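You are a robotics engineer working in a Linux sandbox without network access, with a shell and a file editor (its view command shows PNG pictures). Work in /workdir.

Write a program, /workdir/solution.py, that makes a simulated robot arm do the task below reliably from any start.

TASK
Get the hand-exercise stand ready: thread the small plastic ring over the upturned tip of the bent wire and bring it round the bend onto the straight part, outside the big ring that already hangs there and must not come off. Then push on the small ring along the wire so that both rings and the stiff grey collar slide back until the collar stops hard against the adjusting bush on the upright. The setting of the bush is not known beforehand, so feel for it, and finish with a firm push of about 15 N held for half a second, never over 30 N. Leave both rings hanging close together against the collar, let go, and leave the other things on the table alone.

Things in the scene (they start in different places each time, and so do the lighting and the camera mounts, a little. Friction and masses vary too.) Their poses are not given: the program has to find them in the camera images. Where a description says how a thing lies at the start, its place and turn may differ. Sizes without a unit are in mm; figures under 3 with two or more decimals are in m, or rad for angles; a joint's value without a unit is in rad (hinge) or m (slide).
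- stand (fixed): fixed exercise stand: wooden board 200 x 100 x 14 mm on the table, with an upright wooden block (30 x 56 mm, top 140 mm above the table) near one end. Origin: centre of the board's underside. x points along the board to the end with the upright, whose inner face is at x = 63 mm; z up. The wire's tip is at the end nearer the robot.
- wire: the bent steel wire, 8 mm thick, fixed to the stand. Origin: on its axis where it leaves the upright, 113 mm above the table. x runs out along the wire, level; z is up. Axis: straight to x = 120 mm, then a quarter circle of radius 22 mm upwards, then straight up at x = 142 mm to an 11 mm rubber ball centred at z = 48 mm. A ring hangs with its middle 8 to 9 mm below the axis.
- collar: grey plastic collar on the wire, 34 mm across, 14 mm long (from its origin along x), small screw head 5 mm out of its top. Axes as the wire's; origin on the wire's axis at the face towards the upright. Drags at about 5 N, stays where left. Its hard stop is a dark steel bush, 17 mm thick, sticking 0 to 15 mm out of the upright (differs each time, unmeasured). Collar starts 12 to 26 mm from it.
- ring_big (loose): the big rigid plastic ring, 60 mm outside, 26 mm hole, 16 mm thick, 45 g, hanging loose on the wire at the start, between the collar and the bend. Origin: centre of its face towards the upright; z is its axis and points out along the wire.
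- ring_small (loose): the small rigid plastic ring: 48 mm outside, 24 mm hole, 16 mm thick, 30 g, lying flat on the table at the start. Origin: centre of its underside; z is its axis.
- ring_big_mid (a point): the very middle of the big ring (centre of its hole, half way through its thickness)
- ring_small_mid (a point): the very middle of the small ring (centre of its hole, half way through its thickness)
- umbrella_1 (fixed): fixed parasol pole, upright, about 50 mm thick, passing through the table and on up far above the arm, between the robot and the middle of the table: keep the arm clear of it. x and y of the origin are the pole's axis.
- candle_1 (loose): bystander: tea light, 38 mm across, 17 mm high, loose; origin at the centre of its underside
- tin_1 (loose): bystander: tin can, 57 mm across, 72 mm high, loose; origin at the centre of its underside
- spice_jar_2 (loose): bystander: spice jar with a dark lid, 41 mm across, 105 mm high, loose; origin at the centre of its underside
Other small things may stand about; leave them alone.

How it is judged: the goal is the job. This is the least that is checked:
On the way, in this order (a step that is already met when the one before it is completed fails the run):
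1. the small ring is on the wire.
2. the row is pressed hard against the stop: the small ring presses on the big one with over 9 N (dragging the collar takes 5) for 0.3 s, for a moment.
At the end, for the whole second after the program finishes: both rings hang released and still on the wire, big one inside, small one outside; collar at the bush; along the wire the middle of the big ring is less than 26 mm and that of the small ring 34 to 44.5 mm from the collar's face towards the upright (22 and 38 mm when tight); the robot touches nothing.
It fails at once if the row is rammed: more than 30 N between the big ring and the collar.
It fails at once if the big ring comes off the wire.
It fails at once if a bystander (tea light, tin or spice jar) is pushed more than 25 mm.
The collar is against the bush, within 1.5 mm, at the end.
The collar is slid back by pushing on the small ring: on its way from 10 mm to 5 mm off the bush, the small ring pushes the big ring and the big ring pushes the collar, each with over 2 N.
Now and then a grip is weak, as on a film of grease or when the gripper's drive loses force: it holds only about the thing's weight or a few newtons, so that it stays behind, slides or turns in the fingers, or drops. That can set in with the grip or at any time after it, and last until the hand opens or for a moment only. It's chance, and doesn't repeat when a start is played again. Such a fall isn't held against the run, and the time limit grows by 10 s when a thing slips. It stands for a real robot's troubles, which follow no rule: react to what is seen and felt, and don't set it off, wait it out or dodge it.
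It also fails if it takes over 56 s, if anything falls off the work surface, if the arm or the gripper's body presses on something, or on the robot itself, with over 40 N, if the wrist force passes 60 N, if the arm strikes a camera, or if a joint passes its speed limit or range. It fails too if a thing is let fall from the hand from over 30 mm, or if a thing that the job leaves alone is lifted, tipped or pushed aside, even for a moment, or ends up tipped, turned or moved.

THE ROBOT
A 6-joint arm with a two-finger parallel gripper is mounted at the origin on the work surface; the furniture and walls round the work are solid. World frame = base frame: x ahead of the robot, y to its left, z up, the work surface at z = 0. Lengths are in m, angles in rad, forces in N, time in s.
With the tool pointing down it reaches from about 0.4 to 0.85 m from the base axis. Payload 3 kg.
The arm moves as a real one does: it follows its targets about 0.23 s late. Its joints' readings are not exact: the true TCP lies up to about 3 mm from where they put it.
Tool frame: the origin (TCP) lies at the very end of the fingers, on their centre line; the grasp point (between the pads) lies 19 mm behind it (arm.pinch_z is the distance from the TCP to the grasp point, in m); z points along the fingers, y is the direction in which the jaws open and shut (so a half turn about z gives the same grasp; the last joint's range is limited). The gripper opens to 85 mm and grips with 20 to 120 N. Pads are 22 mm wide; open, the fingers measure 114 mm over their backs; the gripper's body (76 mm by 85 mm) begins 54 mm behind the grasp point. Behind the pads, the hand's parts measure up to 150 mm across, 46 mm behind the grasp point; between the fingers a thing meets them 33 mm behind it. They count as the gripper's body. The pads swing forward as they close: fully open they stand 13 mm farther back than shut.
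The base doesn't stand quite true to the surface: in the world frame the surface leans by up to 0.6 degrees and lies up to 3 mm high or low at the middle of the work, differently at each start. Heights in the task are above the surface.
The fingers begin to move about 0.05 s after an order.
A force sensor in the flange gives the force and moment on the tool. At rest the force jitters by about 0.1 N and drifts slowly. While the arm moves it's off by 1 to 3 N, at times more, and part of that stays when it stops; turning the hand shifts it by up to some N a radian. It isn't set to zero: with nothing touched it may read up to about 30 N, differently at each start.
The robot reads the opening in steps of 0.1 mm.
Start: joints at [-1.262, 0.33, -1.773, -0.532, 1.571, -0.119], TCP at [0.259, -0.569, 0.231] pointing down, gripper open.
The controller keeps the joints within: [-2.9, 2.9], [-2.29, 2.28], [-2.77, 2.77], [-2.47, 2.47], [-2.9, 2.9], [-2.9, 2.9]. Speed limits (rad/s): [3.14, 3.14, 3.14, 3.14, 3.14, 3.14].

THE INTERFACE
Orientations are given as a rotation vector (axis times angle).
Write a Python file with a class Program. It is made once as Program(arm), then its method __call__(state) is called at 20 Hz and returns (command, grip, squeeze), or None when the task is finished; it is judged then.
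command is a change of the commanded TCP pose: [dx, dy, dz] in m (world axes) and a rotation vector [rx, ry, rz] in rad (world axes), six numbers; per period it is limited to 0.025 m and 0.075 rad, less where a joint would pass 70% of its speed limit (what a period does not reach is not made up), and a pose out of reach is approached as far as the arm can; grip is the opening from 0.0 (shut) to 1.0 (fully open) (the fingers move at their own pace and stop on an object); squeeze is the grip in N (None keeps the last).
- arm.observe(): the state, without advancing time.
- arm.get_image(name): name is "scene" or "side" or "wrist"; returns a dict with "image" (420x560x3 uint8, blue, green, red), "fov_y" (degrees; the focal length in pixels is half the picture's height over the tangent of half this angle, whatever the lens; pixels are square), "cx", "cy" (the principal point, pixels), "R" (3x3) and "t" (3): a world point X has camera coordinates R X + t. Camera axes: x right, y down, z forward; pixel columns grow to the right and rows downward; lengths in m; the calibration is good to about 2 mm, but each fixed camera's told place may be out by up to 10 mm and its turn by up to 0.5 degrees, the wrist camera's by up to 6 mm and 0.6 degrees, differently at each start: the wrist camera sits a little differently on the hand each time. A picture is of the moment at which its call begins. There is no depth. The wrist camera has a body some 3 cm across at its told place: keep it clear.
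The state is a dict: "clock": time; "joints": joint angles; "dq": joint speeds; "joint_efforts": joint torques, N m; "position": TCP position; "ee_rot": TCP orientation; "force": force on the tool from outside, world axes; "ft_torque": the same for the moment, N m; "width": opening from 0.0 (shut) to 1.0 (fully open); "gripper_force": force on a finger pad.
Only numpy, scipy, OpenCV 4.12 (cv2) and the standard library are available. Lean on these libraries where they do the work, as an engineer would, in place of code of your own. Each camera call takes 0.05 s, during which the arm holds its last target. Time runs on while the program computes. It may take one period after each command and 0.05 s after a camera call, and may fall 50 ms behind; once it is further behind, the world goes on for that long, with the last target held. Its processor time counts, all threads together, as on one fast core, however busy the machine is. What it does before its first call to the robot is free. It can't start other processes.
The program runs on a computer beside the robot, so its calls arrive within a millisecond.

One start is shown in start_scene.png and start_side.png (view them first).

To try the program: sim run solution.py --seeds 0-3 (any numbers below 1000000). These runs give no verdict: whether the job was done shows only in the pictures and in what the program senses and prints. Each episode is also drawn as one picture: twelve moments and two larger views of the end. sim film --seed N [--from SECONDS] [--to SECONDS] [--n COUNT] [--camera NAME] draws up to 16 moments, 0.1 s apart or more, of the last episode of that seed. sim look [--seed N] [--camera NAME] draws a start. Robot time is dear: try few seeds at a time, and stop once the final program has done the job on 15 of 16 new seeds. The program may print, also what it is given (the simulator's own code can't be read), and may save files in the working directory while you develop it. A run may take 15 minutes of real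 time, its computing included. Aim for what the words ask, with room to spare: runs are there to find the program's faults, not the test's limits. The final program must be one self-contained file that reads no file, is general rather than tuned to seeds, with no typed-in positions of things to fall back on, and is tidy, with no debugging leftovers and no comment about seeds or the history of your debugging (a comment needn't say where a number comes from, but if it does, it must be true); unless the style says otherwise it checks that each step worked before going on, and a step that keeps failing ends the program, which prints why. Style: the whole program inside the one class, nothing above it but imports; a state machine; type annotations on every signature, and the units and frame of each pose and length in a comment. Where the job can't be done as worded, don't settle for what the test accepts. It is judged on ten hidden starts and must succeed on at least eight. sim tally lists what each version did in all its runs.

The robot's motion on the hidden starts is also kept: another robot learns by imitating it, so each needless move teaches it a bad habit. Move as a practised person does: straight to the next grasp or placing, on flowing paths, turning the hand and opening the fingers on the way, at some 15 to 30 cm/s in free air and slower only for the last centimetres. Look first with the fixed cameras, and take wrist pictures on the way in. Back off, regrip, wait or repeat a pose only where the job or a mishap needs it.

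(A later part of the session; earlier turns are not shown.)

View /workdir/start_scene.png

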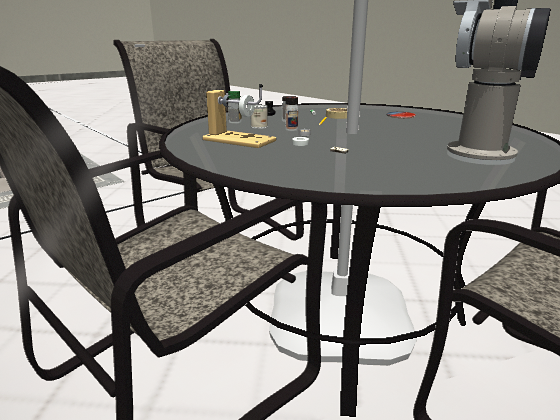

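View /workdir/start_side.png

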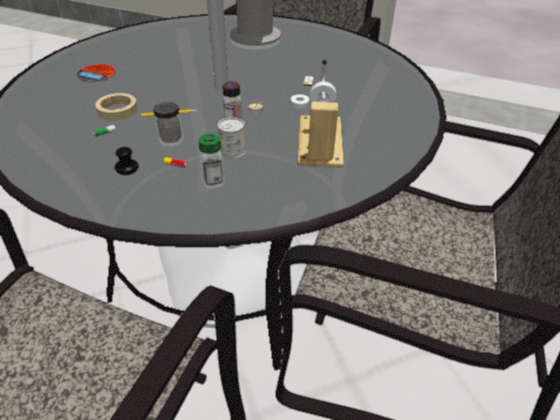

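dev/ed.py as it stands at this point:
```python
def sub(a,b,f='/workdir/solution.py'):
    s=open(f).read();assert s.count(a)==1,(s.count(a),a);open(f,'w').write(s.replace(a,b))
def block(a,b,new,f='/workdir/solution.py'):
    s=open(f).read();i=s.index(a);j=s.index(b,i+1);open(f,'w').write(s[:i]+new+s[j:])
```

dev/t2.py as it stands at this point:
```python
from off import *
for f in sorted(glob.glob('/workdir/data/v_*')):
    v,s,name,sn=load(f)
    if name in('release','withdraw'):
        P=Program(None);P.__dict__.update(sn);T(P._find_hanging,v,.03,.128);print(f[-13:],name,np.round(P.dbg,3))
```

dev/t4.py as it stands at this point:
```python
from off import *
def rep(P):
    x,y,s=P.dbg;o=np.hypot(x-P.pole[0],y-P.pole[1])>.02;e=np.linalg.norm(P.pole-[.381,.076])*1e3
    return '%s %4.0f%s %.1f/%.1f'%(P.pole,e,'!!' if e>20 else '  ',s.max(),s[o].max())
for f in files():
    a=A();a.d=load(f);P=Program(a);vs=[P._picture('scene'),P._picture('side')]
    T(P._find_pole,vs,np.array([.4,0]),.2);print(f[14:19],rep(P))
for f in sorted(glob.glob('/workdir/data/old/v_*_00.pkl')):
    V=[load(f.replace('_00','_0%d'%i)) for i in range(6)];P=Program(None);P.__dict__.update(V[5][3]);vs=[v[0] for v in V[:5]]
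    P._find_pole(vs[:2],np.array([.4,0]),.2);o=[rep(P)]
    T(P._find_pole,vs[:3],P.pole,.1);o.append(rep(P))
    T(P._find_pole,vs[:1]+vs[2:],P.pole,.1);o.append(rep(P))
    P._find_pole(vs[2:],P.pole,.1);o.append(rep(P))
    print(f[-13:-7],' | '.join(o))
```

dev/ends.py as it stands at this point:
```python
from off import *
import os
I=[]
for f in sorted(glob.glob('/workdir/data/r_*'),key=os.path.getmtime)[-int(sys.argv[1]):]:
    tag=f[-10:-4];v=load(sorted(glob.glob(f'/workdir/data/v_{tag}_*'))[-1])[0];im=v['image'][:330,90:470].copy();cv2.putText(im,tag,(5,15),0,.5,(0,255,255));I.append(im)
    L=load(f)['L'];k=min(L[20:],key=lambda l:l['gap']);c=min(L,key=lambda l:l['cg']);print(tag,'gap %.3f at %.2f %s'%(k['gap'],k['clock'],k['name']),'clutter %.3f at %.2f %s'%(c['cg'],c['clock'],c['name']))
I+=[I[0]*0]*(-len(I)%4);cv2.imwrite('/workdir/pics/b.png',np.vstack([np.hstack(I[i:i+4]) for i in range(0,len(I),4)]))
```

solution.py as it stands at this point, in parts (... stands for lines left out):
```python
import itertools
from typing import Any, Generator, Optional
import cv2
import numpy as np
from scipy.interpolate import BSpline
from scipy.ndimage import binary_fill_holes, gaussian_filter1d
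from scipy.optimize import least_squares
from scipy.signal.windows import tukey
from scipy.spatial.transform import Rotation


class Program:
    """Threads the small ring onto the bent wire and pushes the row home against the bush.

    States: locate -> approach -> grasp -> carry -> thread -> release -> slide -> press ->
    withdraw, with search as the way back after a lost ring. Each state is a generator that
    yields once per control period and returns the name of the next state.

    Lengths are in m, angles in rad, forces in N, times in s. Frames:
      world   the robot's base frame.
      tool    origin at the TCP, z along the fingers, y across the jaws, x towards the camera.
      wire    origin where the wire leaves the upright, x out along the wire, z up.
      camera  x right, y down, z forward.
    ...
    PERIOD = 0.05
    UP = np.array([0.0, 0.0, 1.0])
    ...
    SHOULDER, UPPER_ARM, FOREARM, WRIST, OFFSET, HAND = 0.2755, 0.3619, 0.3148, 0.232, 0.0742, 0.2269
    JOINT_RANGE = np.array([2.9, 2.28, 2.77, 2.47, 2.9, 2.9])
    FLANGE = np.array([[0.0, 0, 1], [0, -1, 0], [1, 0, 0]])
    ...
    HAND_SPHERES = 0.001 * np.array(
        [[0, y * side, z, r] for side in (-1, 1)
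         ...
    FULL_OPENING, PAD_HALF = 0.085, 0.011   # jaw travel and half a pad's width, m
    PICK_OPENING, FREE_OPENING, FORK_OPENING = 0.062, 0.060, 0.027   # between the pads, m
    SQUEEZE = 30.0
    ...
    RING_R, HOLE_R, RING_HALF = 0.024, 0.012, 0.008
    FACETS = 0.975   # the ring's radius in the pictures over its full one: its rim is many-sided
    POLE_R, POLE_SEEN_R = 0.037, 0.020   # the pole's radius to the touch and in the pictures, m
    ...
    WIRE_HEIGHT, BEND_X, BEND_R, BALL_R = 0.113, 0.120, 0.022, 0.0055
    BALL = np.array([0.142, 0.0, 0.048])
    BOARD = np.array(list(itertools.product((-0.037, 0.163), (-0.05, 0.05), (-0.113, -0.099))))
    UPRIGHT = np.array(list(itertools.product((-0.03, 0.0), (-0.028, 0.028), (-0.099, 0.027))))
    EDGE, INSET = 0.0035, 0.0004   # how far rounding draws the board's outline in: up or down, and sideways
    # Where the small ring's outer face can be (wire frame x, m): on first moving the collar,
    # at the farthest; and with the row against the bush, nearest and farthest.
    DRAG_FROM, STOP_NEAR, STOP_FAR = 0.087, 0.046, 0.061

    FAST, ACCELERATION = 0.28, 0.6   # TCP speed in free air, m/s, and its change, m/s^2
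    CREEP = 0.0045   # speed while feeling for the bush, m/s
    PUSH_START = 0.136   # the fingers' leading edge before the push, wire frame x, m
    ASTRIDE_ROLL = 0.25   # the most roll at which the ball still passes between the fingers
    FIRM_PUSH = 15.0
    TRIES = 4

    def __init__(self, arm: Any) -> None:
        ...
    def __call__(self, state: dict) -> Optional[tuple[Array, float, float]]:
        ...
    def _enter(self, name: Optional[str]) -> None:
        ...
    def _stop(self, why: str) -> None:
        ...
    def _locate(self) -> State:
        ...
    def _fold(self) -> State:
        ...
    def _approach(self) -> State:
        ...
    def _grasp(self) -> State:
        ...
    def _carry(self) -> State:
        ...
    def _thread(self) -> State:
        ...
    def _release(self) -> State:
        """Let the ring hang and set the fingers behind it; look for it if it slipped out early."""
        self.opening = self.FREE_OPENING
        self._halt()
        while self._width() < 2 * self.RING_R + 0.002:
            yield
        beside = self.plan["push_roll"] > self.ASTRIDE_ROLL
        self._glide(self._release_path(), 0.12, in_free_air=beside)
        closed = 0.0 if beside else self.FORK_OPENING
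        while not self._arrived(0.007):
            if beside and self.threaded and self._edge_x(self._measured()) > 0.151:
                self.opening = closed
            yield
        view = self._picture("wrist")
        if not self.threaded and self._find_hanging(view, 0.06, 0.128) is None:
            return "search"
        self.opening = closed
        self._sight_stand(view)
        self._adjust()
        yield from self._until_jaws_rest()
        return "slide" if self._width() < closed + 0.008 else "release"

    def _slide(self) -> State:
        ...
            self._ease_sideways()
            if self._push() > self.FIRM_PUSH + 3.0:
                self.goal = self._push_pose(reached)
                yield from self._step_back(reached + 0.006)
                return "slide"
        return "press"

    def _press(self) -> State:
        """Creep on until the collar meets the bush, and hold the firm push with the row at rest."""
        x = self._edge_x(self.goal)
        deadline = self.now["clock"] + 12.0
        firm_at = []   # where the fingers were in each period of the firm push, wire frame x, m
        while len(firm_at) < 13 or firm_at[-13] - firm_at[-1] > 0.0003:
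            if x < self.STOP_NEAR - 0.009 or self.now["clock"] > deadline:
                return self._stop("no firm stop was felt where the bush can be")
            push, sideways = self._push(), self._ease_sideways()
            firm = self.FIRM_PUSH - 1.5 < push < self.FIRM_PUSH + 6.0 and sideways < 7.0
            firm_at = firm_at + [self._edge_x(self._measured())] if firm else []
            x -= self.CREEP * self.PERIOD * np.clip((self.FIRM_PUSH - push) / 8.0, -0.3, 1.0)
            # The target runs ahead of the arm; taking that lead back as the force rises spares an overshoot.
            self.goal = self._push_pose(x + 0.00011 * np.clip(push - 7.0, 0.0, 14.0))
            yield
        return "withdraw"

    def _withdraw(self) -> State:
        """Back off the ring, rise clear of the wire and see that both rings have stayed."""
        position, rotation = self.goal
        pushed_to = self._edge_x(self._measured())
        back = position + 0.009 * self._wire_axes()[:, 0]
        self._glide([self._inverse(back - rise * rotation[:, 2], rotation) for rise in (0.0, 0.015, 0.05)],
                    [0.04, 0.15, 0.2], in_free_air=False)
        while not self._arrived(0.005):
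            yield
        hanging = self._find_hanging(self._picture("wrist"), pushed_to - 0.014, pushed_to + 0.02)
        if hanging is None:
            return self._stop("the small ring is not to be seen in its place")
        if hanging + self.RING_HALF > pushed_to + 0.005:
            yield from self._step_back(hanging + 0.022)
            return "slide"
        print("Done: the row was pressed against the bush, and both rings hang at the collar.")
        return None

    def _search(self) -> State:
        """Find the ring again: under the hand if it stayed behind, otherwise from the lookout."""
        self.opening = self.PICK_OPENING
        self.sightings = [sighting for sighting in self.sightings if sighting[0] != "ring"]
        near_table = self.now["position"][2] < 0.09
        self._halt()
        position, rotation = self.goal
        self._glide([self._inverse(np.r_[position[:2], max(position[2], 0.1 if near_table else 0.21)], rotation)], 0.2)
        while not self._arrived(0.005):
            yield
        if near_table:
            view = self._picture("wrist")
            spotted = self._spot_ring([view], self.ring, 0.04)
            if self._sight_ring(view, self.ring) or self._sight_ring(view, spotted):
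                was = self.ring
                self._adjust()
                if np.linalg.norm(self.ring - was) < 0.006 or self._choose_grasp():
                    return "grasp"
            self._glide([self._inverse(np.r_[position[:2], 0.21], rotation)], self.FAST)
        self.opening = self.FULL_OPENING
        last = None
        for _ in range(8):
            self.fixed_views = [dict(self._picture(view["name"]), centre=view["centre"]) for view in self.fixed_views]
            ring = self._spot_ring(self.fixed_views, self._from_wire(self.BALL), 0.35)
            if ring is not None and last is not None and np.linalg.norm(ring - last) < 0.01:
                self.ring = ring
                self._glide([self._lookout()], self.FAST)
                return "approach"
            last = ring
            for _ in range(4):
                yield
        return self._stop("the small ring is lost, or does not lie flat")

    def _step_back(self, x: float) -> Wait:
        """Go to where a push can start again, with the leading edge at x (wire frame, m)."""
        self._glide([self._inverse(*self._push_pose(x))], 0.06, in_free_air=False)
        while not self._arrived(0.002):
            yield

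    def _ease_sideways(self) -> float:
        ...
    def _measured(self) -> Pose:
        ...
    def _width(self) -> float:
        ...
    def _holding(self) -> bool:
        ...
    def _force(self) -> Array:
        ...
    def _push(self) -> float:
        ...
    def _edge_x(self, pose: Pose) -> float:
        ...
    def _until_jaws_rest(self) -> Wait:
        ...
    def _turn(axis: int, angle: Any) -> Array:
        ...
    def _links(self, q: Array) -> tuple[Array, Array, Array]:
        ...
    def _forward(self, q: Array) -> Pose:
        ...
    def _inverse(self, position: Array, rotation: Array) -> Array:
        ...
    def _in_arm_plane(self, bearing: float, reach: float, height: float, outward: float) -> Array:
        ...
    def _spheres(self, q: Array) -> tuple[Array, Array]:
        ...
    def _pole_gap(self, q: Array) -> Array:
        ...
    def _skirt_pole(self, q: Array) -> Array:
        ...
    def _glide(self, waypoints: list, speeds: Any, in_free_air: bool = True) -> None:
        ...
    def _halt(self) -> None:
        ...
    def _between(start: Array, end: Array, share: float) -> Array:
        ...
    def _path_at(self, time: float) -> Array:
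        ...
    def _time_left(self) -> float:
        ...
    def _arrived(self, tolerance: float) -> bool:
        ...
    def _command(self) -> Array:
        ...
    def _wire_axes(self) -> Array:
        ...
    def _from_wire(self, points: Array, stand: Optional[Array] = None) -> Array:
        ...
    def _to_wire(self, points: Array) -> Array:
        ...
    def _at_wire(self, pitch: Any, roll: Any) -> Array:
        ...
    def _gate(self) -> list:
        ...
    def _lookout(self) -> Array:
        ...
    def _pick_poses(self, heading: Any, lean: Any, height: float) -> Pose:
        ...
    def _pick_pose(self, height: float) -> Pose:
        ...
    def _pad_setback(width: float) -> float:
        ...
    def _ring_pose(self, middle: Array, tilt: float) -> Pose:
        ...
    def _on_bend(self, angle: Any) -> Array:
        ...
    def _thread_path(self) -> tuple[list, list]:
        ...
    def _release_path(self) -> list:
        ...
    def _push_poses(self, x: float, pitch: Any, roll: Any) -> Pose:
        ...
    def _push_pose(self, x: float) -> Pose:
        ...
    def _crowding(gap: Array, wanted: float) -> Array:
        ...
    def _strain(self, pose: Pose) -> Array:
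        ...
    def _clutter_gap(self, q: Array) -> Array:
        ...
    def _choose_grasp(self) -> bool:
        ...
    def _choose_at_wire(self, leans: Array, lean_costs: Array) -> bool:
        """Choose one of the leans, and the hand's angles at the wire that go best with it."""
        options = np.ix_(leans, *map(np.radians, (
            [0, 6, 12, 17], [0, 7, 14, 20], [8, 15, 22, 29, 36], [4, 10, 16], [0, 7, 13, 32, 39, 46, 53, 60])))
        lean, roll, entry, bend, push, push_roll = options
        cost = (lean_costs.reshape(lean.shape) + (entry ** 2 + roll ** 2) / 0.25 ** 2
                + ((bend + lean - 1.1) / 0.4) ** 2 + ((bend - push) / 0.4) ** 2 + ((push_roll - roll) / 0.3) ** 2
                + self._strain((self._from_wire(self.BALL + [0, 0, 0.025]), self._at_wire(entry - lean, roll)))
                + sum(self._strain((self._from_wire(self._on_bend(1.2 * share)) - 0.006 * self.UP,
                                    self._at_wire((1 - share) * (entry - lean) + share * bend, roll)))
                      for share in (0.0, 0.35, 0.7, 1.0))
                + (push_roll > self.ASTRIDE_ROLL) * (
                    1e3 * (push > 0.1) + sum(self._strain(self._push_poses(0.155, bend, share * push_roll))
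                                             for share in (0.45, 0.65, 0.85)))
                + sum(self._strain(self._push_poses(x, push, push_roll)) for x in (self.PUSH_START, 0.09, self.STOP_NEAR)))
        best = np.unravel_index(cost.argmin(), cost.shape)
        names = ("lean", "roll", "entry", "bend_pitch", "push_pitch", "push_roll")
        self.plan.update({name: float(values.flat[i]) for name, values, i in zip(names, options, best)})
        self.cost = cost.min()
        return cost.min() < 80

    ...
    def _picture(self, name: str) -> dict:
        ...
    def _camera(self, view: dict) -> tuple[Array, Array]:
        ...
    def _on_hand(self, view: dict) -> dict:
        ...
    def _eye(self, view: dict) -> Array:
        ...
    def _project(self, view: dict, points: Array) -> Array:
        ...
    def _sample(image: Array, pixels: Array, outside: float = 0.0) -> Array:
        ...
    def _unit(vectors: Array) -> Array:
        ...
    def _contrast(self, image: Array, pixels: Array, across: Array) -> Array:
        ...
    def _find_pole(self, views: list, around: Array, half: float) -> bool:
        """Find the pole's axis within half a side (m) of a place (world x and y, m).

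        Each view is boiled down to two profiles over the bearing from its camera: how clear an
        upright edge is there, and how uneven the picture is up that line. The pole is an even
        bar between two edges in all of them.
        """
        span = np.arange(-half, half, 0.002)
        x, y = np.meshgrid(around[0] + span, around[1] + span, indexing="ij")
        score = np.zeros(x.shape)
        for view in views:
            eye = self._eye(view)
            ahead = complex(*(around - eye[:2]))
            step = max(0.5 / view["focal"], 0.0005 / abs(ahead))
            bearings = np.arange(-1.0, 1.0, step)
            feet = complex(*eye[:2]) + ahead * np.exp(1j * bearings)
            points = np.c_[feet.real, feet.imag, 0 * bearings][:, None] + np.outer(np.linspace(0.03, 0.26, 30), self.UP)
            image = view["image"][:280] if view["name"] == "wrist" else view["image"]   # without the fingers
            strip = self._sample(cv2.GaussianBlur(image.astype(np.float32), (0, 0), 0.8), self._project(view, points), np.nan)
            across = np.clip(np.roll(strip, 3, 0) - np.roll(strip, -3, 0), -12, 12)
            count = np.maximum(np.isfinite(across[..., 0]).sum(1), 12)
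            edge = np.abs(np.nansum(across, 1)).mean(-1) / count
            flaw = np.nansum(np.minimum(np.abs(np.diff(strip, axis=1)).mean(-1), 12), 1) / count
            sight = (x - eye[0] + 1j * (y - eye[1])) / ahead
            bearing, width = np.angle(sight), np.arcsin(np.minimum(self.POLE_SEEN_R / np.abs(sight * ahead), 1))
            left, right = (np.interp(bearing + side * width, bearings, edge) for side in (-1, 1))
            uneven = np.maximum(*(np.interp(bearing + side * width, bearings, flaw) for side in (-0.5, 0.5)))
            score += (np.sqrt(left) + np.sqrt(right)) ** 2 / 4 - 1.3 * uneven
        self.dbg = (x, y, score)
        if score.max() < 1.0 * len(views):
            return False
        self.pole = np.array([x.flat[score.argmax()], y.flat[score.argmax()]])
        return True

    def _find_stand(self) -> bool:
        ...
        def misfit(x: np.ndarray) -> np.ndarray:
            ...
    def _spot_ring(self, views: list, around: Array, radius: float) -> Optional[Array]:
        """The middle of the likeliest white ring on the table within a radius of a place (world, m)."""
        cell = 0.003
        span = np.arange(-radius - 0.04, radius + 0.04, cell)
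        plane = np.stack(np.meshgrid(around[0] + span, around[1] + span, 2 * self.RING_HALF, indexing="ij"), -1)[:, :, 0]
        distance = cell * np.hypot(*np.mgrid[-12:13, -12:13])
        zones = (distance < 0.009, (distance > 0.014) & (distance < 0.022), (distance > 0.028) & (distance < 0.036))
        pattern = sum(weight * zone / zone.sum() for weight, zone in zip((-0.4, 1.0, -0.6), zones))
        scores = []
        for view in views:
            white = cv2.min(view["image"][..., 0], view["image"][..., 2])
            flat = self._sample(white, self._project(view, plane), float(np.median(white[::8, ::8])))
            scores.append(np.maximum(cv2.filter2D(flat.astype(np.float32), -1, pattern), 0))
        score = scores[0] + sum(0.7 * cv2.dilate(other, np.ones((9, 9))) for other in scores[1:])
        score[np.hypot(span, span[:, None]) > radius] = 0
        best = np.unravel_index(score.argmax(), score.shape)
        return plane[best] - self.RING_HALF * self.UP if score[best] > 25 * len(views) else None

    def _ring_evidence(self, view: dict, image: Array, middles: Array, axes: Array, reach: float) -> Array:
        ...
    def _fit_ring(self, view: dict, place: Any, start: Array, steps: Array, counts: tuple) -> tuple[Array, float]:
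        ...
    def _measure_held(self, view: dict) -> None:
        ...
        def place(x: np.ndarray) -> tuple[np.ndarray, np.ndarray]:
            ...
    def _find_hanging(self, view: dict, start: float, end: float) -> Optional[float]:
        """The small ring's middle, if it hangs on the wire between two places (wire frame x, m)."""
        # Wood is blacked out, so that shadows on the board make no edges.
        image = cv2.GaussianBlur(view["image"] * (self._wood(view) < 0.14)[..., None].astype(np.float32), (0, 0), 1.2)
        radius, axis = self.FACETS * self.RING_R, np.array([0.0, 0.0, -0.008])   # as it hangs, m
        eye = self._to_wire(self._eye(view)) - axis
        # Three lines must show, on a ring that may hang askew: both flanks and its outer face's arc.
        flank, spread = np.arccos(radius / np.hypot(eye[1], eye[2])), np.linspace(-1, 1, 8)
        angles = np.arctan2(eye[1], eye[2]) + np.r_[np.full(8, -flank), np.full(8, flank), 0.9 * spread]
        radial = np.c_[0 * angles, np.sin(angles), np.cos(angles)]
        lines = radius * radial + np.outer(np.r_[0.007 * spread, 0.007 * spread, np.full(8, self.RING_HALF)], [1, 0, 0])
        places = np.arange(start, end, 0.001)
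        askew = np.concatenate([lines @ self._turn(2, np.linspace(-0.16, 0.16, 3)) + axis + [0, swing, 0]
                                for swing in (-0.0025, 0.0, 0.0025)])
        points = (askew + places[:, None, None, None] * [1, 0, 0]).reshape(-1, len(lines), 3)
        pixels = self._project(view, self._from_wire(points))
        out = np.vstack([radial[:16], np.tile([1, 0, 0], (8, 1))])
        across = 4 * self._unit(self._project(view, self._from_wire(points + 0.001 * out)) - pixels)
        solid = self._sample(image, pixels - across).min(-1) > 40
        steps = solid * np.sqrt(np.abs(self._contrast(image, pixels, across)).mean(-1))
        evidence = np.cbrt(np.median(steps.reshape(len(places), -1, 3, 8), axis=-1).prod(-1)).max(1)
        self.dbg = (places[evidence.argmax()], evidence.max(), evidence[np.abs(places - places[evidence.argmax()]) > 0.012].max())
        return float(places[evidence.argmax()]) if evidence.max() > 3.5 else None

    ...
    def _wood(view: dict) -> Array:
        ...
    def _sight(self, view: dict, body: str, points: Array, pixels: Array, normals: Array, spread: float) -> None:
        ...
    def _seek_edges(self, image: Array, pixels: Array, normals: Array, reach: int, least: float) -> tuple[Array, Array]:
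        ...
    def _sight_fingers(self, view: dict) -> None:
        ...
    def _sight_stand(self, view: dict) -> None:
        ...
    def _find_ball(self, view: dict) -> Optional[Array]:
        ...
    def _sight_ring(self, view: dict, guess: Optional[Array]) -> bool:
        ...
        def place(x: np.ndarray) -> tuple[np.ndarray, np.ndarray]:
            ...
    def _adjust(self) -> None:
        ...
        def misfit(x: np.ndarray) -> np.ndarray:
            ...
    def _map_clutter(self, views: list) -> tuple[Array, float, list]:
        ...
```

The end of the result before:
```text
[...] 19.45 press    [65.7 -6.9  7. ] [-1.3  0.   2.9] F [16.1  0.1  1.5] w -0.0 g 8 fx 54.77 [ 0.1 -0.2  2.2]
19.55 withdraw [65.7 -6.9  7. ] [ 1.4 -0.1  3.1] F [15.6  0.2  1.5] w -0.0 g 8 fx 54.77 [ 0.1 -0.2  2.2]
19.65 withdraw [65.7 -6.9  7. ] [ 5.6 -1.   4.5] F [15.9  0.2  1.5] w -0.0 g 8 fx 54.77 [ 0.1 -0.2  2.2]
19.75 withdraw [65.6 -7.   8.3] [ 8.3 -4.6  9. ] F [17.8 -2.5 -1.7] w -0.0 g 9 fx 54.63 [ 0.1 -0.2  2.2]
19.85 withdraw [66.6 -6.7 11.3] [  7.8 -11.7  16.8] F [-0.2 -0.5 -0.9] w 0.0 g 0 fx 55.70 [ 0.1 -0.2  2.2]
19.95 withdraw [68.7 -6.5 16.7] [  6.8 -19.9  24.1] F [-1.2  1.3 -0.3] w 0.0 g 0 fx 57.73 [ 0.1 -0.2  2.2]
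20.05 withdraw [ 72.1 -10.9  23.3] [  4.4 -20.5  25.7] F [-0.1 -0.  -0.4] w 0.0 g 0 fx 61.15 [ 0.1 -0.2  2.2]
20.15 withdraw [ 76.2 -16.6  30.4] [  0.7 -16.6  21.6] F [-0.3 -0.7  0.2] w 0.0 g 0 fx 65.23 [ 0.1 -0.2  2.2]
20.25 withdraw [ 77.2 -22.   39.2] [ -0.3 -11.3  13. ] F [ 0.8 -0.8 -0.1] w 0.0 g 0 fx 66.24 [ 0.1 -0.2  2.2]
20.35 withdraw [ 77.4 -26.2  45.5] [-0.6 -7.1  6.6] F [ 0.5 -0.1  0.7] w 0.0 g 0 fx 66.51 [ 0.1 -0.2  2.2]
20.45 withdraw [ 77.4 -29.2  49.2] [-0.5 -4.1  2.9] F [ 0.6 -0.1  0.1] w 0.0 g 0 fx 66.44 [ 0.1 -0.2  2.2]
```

```bash
cd /workdir/dev; cat off.py; ls ../data/old | wc -l; cat > t9.py <<'E'
from off import *
import os
I=[]
for f in sorted(glob.glob('/workdir/data/v_*')+glob.glob('/workdir/data/old/v_*'),key=os.path.getmtime):
    try: v,s,name,sn=load(f)
    except Exception as e: continue
    if name!='release': continue
    P=Program(None);P.__dict__.update(sn)
    r=P._find_hanging(v,0.06,0.128)
    print(f[-13:],np.round(P.dbg,3),round(np.degrees(sn['plan'].get('push_roll',0))))
    im=v['image'][:380,60:500].copy();cv2.putText(im,'%s %.3f %.1f'%(f[-13:-7],P.dbg[0],P.dbg[1]),(5,15),0,.6,(0,255,255));I.append(cv2.resize(im,None,fx=.8,fy=.8))
I=I[-20:];I+=[I[0]*0]*(-len(I)%5);cv2.imwrite('/workdir/pics/b.png',np.vstack([np.hstack(I[i:i+5]) for i in range(0,len(I),5)]))
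E
python3 t9.py
```

View /workdir/pics/b.png

```text
import sys,time;sys.path.insert(0,'/workdir')
from common import *
from solution import Program
class A:
    def get_image(s,n): return s.d[n]
def T(f,*a):
    t=time.time();r=f(*a);print('[%d]'%((time.time()-t)*1e3),end='');return r
if __name__=='__main__':
  for f in files():
    a=A();a.d=load(f);P=Program(a);s=a.d['state'];T(P,s);T(P,s);T(P,s)
    q=P.path[1];print(f[14:19],P.state_name,P.pole,P.stand,P.ring,'T %.1f gap %.3f'%(P.path[0][-1],P._pole_gap(q).min()),np.abs(q).max(0)[1:4])
  for n in (0,8,11):
    W=load(f'/workdir/data/w{n}.pkl');a=A();a.d=W[0];P=Program(a);s=a.d['state'];P(s);P(s);P(s);print(P.stand,P.ring,P.pole);vs=[]
    for k,d in enumerate(W[1:7]):
        a.d=d;P.now=d['state'];v=P._picture('wrist');vs.append(v)
        if k<3: T(P._sight_fingers,v)
        T(P._sight_stand,v);T(P._adjust);ok=T(P._sight_ring,v,.05 if k<3 else 0);P._adjust()
        b,r=P.res;print(ok,P.dbg,P.mount_error,P.stand,P.ring,{k:(int((b==k).sum()),round(float(np.abs(r[:len(b)][b==k]).mean()),2)) for k in set(b.tolist())})
    near = np.mgrid[-0.04:0.04:0.002, -0.04:0.04:0.002] + P.pole[:, None, None]
    print(T(P._find_pole,P.fixed_views+vs[:3],near),P._find_pole(vs[:3],near))
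    c=T(P._map_clutter,vs[:3]+P.fixed_views[1:]);T(P._choose_angles,c);print({k:round(np.degrees(v)) for k,v in P.plan.items()},P.dbg)
148
586876_10.pkl [ 0.111 10.001  4.144] 32
439580_10.pkl [ 0.102 11.405  5.459] 0
397606_10.pkl [0.11  9.173 4.149] 46
399292_10.pkl [ 0.103 10.379  7.213] 32
547524_10.pkl [0.109 9.837 4.66 ] 39
228683_10.pkl [ 0.094 11.433  4.837] 0
624881_10.pkl [ 0.093 11.744  5.494] 0
366602_10.pkl [ 0.102 10.343  4.726] 32
```

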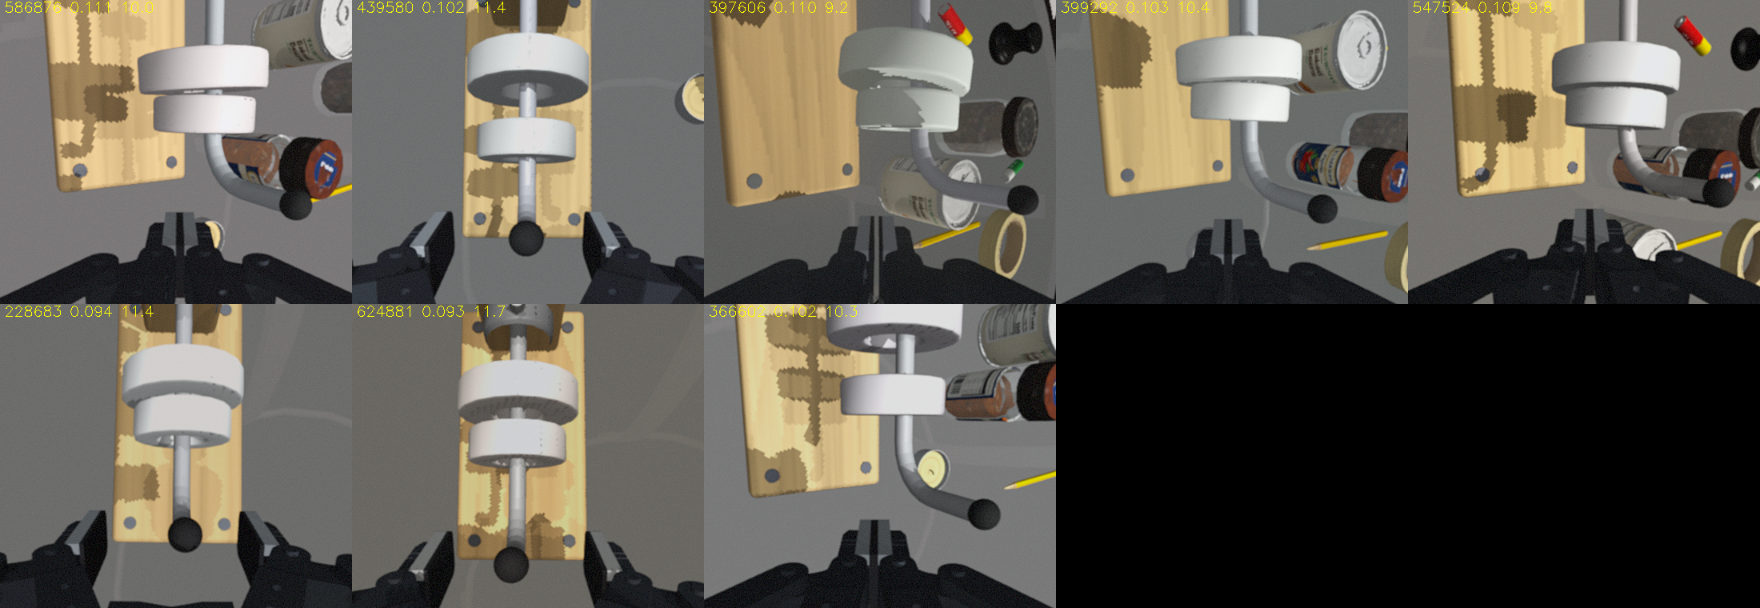

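```bash
cd /workdir/dev; ls ../data/old | head -5; cat > t10.py <<'E'
from off import *
import os
for f in sorted(glob.glob('/workdir/data/v_*')+glob.glob('/workdir/data/old/v_*'),key=os.path.getmtime):
    v,s,name,sn=load(f)
    if name not in('release','withdraw','slide'): continue
    P=Program(None);P.__dict__.update(sn)
    t=time.time();r=P._find_hanging(v,*((0.06,0.128) if name!='withdraw' else (0.01,0.08)));t=time.time()-t
    print(f[-13:],name,np.round(P.dbg,3),round(np.degrees(sn['plan'].get('push_roll',0))),'%.3f'%t, np.percentile(v['image'].min(-1),99))
E
python3 t10.py
```

```text
v_271851_00.pkl
v_271851_01.pkl
v_271851_02.pkl
v_271851_03.pkl
v_271851_04.pkl
424641_09.pkl withdraw [ 0.05  13.541  5.96 ] 7 0.010 228.0
503402_09.pkl withdraw [ 0.044 13.105  5.478] 0 0.008 199.0
513039_09.pkl withdraw [ 0.045 13.691  5.407] 0 0.008 214.0
559478_09.pkl withdraw [ 0.047 13.17   6.246] 0 0.007 230.0
671205_09.pkl withdraw [0.041 9.876 4.486] 32 0.007 194.0
685331_09.pkl withdraw [0.039 9.876 6.084] 32 0.007 226.0
271851_10.pkl withdraw [ 0.039 10.506  4.359] 39 0.008 226.0
345766_10.pkl withdraw [ 0.039 10.386  6.161] 32 0.008 194.0
350745_10.pkl withdraw [ 0.048 12.119  4.736] 0 0.008 204.0
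397606_10.pkl withdraw [0.051 9.799 2.912] 46 0.008 194.0
439580_10.pkl withdraw [ 0.038 12.82   6.011] 0 0.008 224.0
457124_10.pkl withdraw [0.037 9.68  3.85 ] 39 0.007 203.0
507371_10.pkl withdraw [ 0.046 10.63   3.728] 46 0.008 204.0
586876_10.pkl withdraw [ 0.052 10.351  4.438] 32 0.008 230.0
586876_10.pkl release [ 0.111 10.001  4.144] 32 0.008 238.0
439580_10.pkl release [ 0.102 11.405  5.459] 0 0.008 223.0
397606_10.pkl release [0.11  9.173 4.149] 46 0.008 194.0
399292_10.pkl release [ 0.103 10.379  7.213] 32 0.008 235.0
586876_11.pkl withdraw [ 0.052 10.545  3.95 ] 32 0.008 229.0
397606_11.pkl withdraw [0.045 9.832 2.697] 46 0.008 194.0
439580_11.pkl withdraw [ 0.038 13.104  6.281] 0 0.008 224.0
399292_11.pkl withdraw [ 0.051 11.339  6.866] 32 0.008 228.0
547524_10.pkl release [0.109 9.837 4.66 ] 39 0.008 230.0
228683_10.pkl release [ 0.094 11.433  4.837] 0 0.008 206.0
624881_10.pkl release [ 0.093 11.744  5.494] 0 0.008 207.0
547524_11.pkl withdraw [0.049 9.907 4.097] 39 0.008 227.0
366602_10.pkl release [ 0.102 10.343  4.726] 32 0.008 223.0
228683_11.pkl withdraw [ 0.048 13.489  5.803] 0 0.008 215.0
624881_11.pkl withdraw [ 0.044 13.214  5.817] 0 0.008 212.0
366602_11.pkl withdraw [ 0.05  10.264  4.605] 32 0.008 221.0
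```

```bash
cd /workdir/dev; cat > t11.py <<'E'
from off import *
import os
for f in sorted(glob.glob('/workdir/data/r_*')+glob.glob('/workdir/data/old/r_*'),key=os.path.getmtime):
    D=load(f);L=[l for l in D['L'] if l['name'] in('carry','thread')]
    if not L: continue
    print(f[-10:-4],np.round([l['gripper_force'] for l in L[::6]]).astype(int),np.round([l['width']*85 for l in L[::20]],1),D['end']['held'].round(4),round(D['end']['plan']['lean'],2))
E
python3 t11.py; sim tally | tail -30
```

```text
586876 [31 31 31 31 31 31 31 31 31 31 31 31 31] [46.6 46.6 46.6 46.6] [ 0.0015 -0.0064 -0.0058] 0.0
397606 [31 31 31 31 31 31 31 31 31 31 31 31 31] [46.1 46.1 46.1 46.1] [-0.0014 -0.0033 -0.1697] -0.17
439580 [30 31 31 31 31 31 31 31 31 31 31 31 31 31 31 31 31] [47.  46.9 46.9 46.9 46.9] [ 0.001  -0.0076  0.0038] 0.0
399292 [31 31 31 31 31 31 31 31 31 31 31 31] [46.6 46.6 46.6 46.6] [ 0.002  -0.0023 -0.0096] 0.0
547524 [31 31 31 31 31 31 31 31 31 31 31 31] [45.8 45.8 45.8 45.8] [ 0.0003 -0.005  -0.1563] -0.17
228683 [31 31 31 31 31 31 31 31 31 31 31 31 31 31] [46.6 46.6 46.6 46.6 46.6] [ 0.0019 -0.0053 -0.0058] 0.0
624881 [31 31 31 31 31 31 31 31 31 31 31 31 31 31] [46.9 46.9 46.9 46.9 46.9] [ 0.0009 -0.005  -0.0106] 0.0
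366602 [30 31 31 31 31 31 31 31 31 31 17 16 16 16 16] [45.6 45.5 45.5 46.1 46.1] [ 0.0026 -0.0007  0.1563] 0.17
versions 1-1: 20 runs
version 2, dev/ident.py: 1 runs, on seeds 0; peak wrist force 42 N, highest fall 0 mm, largest shift of a thing to be left alone 0 mm
version 3, dev/ident.py: 1 runs, on seeds 0; peak wrist force 2 N, highest fall 0 mm, largest shift of a thing to be left alone 0 mm
version 4, dev/_run.py: 1 runs, on seeds 1; peak wrist force 2 N, highest fall 0 mm, largest shift of a thing to be left alone 0 mm
version 5, dev/_run.py: 3 runs, on seeds 0,8,10; peak wrist force 56 N, highest fall 0 mm, largest shift of a thing to be left alone 0 mm
version 6, dev/_dev.py: 1 runs, on seeds 0; peak wrist force 25 N, highest fall 1 mm, largest shift of a thing to be left alone 0 mm
version 7, dev/_dev.py: 4 runs, on seeds 0,5,8,10; peak wrist force 18 N, highest fall 2 mm, largest shift of a thing to be left alone 0 mm
version 8, dev/_run.py: 1 runs, on seeds 8; peak wrist force 2 N, highest fall 0 mm, largest shift of a thing to be left alone 0 mm
version 9, dev/_run.py: 1 runs, on seeds 5; peak wrist force 46 N, highest fall 0 mm, largest shift of a thing to be left alone 0 mm
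version 10, dev/_dev.py: 4 runs, on seeds 1,5,10,13; peak wrist force 23 N, highest fall 2 mm, largest shift of a thing to be left alone 0 mm
version 11, dev/_dev.py: 8 runs, on seeds 13,20-26; peak wrist force 22 N, highest fall 2 mm, largest shift of a thing to be left alone 0 mm
version 12, dev/_dev.py: 8 runs, on seeds 10,13,20,23,25,27-29; peak wrist force 49 N, highest fall 2 mm, largest shift of a thing to be left alone 0 mm
version 13, dev/_dev.py: 8 runs, on seeds 20,27-28,30-34; peak wrist force 24 N, highest fall 3 mm, largest shift of a thing to be left alone 0 mm
The program as it stands hasn't run.
```

```bash
cd /workdir/dev; cp ../solution.py sol_v13.py; cat > e20.py <<'E'
from ed import *
sub("        self.cost = cost.min()\n        return cost.min() < 80","        return bool(cost.min() < 80)")
sub("        self.dbg = (x, y, score)\n","")
sub("        self.dbg = (places[evidence.argmax()], evidence.max(), evidence[np.abs(places - places[evidence.argmax()]) > 0.012].max())\n","")
sub("if evidence.max() > 3.5 else None","if evidence.max() > 7.5 else None")
sub("CREEP = 0.0045 ","CREEP = 0.0036 ")
block("    def _press(self)","    def _search(self)",'''    def _press(self) -> State:
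        """Creep on until the collar meets the bush, and hold the firm push with the row at rest."""
        x = self._edge_x(self.goal)
        deadline = self.now["clock"] + 12.0
        # Where the fingers last only dragged, and were in each period of the firm push: wire frame x, m.
        dragged_to, firm_at = x, []
        while len(firm_at) < 13 or firm_at[-13] - firm_at[-1] > 0.0003:
            if x < self.STOP_NEAR - 0.009 or self.now["clock"] > deadline:
                return self._stop("no firm stop was felt where the bush can be")
            push, reached = self._push(), self._edge_x(self._measured())
            if push < 9.0:
                dragged_to = reached
            # A force that rose all at once is the bush; one that grew slowly may be a finger rubbing.
            sudden = push >= 9.0 and dragged_to - reached < 0.0008
            rubbing = not sudden and self._ease_sideways() > 7.0
            firm = self.FIRM_PUSH - 1.0 < push < self.FIRM_PUSH + 6.0 and not rubbing
            firm_at = firm_at + [reached] if firm else []
            x -= self.CREEP * self.PERIOD * np.clip((self.FIRM_PUSH - push) / 6.5, -0.3, 1.0)
            # The target runs ahead of the arm; taking that lead back as the force rises spares an overshoot.
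            self.goal = self._push_pose(x + 0.00009 * np.clip(push - 7.0, 0.0, 14.0))
            yield
        return "withdraw"

    def _withdraw(self) -> State:
        """Back off the ring, rise clear of the wire and see that both rings have stayed."""
        position, rotation = self.goal
        pushed_to = self._edge_x(self._measured())
        back, up = self._wire_axes()[:, 0], -rotation[:, 2]
        self._glide([self._inverse(position + along * back + rise * up, rotation)
                     for along, rise in ((0.005, 0.0), (0.013, 0.0), (0.013, 0.015), (0.013, 0.05))],
                    [0.04, 0.06, 0.15, 0.2], in_free_air=False)
        while not self._arrived(0.005):
            yield
        hanging = self._find_hanging(self._picture("wrist"), pushed_to - 0.014, pushed_to + 0.02)
        if hanging is None:
            return self._stop("the small ring is not to be seen in its place")
        if hanging + self.RING_HALF > pushed_to + 0.005:
            yield from self._step_back(hanging + 0.022)
            return "slide"
        print("Done: the row was pressed against the bush, and both rings hang at the collar.")
        return None

''')
sub('''        if not self.threaded and self._find_hanging(view, 0.06, 0.128) is None:
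            return "search"
''','''        # A ring that was held past the ball may hang where it cannot be made out, unless it is on the table.
        if self._find_hanging(view, 0.06, 0.128) is None and not (self.threaded and self._look_again() is None):
            return "search"
''')
sub('''"""Let the ring hang and set the fingers behind it; look for it if it slipped out early."""''','''"""Let the ring go, set the fingers behind it and see that it hangs on the wire."""''')
sub('''            self.fixed_views = [dict(self._picture(view["name"]), centre=view["centre"]) for view in self.fixed_views]
            ring = self._spot_ring(self.fixed_views, self._from_wire(self.BALL), 0.35)
''','''            ring = self._look_again()
''')
sub('''    def _step_back(self''','''    def _look_again(self) -> Optional[Array]:
        """The ring's middle (world, m), if new pictures from the fixed cameras show it on the table."""
        self.fixed_views = [dict(self._picture(view["name"]), centre=view["centre"]) for view in self.fixed_views]
        return self._spot_ring(self.fixed_views, self._from_wire(self.BALL), 0.35)

    def _step_back(self''')
sub('''States: locate -> approach -> grasp -> carry -> thread -> release -> slide -> press ->
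    withdraw, with search as the way back after a lost ring. Each state is a generator that
    yields once per control period and returns the name of the next state.''','''States: locate -> fold -> approach -> grasp -> carry -> thread -> release -> slide ->
    press -> withdraw, with search as the way back after a lost ring. Each state is a generator
    that yields once per control period and returns the name of the next state.''')
E
python3 e20.py
cat > go.sh <<'E'
#!/bin/bash
cd /workdir
python3 - <<'P'
s=open('solution.py').read()
s=s.replace("        return bool(cost.min() < 80)","        self.cost = cost.min()\n        return bool(cost.min() < 80)")
s=s.replace("        if score.max() < 1.0 * len(views):","        self.dbg = (x, y, score)\n        if score.max() < 1.0 * len(views):")
s=s.replace("        return float(places[evidence.argmax()]) if","        self.dbg = (places[evidence.argmax()], evidence.max())\n        return float(places[evidence.argmax()]) if")
s=s.replace("        return plane[best] - self","        print('spot %.0f'%score[best],end=' ')\n        return plane[best] - self")
open('dev/_base.py','w').write(s)
P
cat dev/_base.py dev/hook.py $2 > dev/_dev.py; sim run dev/_dev.py --seeds $1
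E
cat > slip.py <<'E'

Hooked = Program
class Program(Hooked):
    """Dev test: lets the ring slip once."""
    def __call__(self, s):
        r = super().__call__(s)
        if r is None: return r
        if not hasattr(self,'slip_t'):
            z = s['position'][2]
            if TRIGGER(self, s, z): self.slip_t = s['clock']; print('SLIP %.2f'%s['clock'],end=' ')
        if hasattr(self,'slip_t') and s['clock'] < self.slip_t + 0.3: return r[0], 0.62, r[2]
        return r
E
(cat slip.py; echo "TRIGGER=lambda P,s,z: P.state_name=='carry' and P.path_time>0.1") > slipA.py
(cat slip.py; echo "TRIGGER=lambda P,s,z: P.state_name=='carry' and z>0.12") > slipB.py
(cat slip.py; echo "TRIGGER=lambda P,s,z: P.state_name=='thread' and P._to_wire(s['position'])[2]<0.066") > slipC.py
mv ../data/[vr]_* ../data/old/; ./go.sh 30,31 slipA.py | grep -v "drawn\|printed"
```

```text
seed 30: ran (19.3 s)
  peaks (forces smoothed over 0.04 s; joint_speed as a share of its limit): {'wrist_N': 18.37, 'joint_speed': 0.41}
    P [0.384 0.078] 14/10 spot 161 0.20 fold | P [0.38 0.08] 18/10 2.80 approach | spot 127  e6.5 spot 128  e6.9 spot 130  e7.2 P [0.38 0.08] 36/14 P [0.38 0.08] 28/3 
     plan [('lean', 0), ('roll', 6), ('entry', 20), ('bend_p', 22), ('push_p', 4), ('push_r', 32), ('headin', 30)] cost 11.3 cgap 0.031 ring [0.3962 0.3333 0.0099] pole [0.38 0.08]
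    4.35 grasp |  e7.8 6.45 carry | [ 0.002  -0.0023 -0.0096] e5.8 [ 0.0021 -0.0027  0.    ] e5.8 exp [ 0.0004 -0.0061  0.    ] 8.20 thread | 10.15 release | hang [ 0.103 10.379] 11.60 slide | 14.10 press | 16.95 withdraw | hang [ 0.05  11.347] Done: the row was pressed against the bush, and both rings hang at the collar.
    17.95 None | 
     thread F 1.3 slide F 6.7 press [ 5.4  5.4  7.  12.4 16.2 16.3 16.4 16.4 16.2 16.4] Fz 5.8 x 0.0568 after -0.9 tag 399292 pole gap 0.022 cpu max 0.040
seed 31: ran (19.55 s)
  peaks (forces smoothed over 0.04 s; joint_speed as a share of its limit): {'wrist_N': 20.92, 'joint_speed': 0.41}
    P [0.384 0.078] 18/12 spot 183 0.20 fold | P [0.376 0.078] 26/11 2.80 approach | spot 121  e7.4 spot 115  e7.4 spot 113  e7.3 P [0.376 0.078] 41/17 P [0.376 0.078] 26/5 
     plan [('lean', -10), ('roll', 6), ('entry', 20), ('bend_p', 22), ('push_p', 4), ('push_r', 39), ('headin', 19)] cost 25.5 cgap 0.032 ring [0.4348 0.358  0.0032] pole [0.376 0.078]
    4.40 grasp |  e7.3 6.50 carry | [ 0.0003 -0.005  -0.1563] e6.0 [ 0.0003 -0.0052 -0.1569] e6.0 exp [-0.0013 -0.0043 -0.1745] 8.30 thread | 10.20 release | hang [0.109 9.837] 11.55 slide | 14.05 press | 17.20 withdraw | hang [0.048 9.896] Done: the row was pressed against the bush, and both rings hang at the collar.
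    18.20 None | 
     thread F 1.9 slide F 5.4 press [ 5.9  5.7  5.7 11.6 18.1 18.9 19.  19.1 18.9 19.2] Fz 7.2 x 0.0554 after -0.3 tag 547524 pole gap 0.008 cpu max 0.040
2 run
cat: slipA.py: No such file or directory
```

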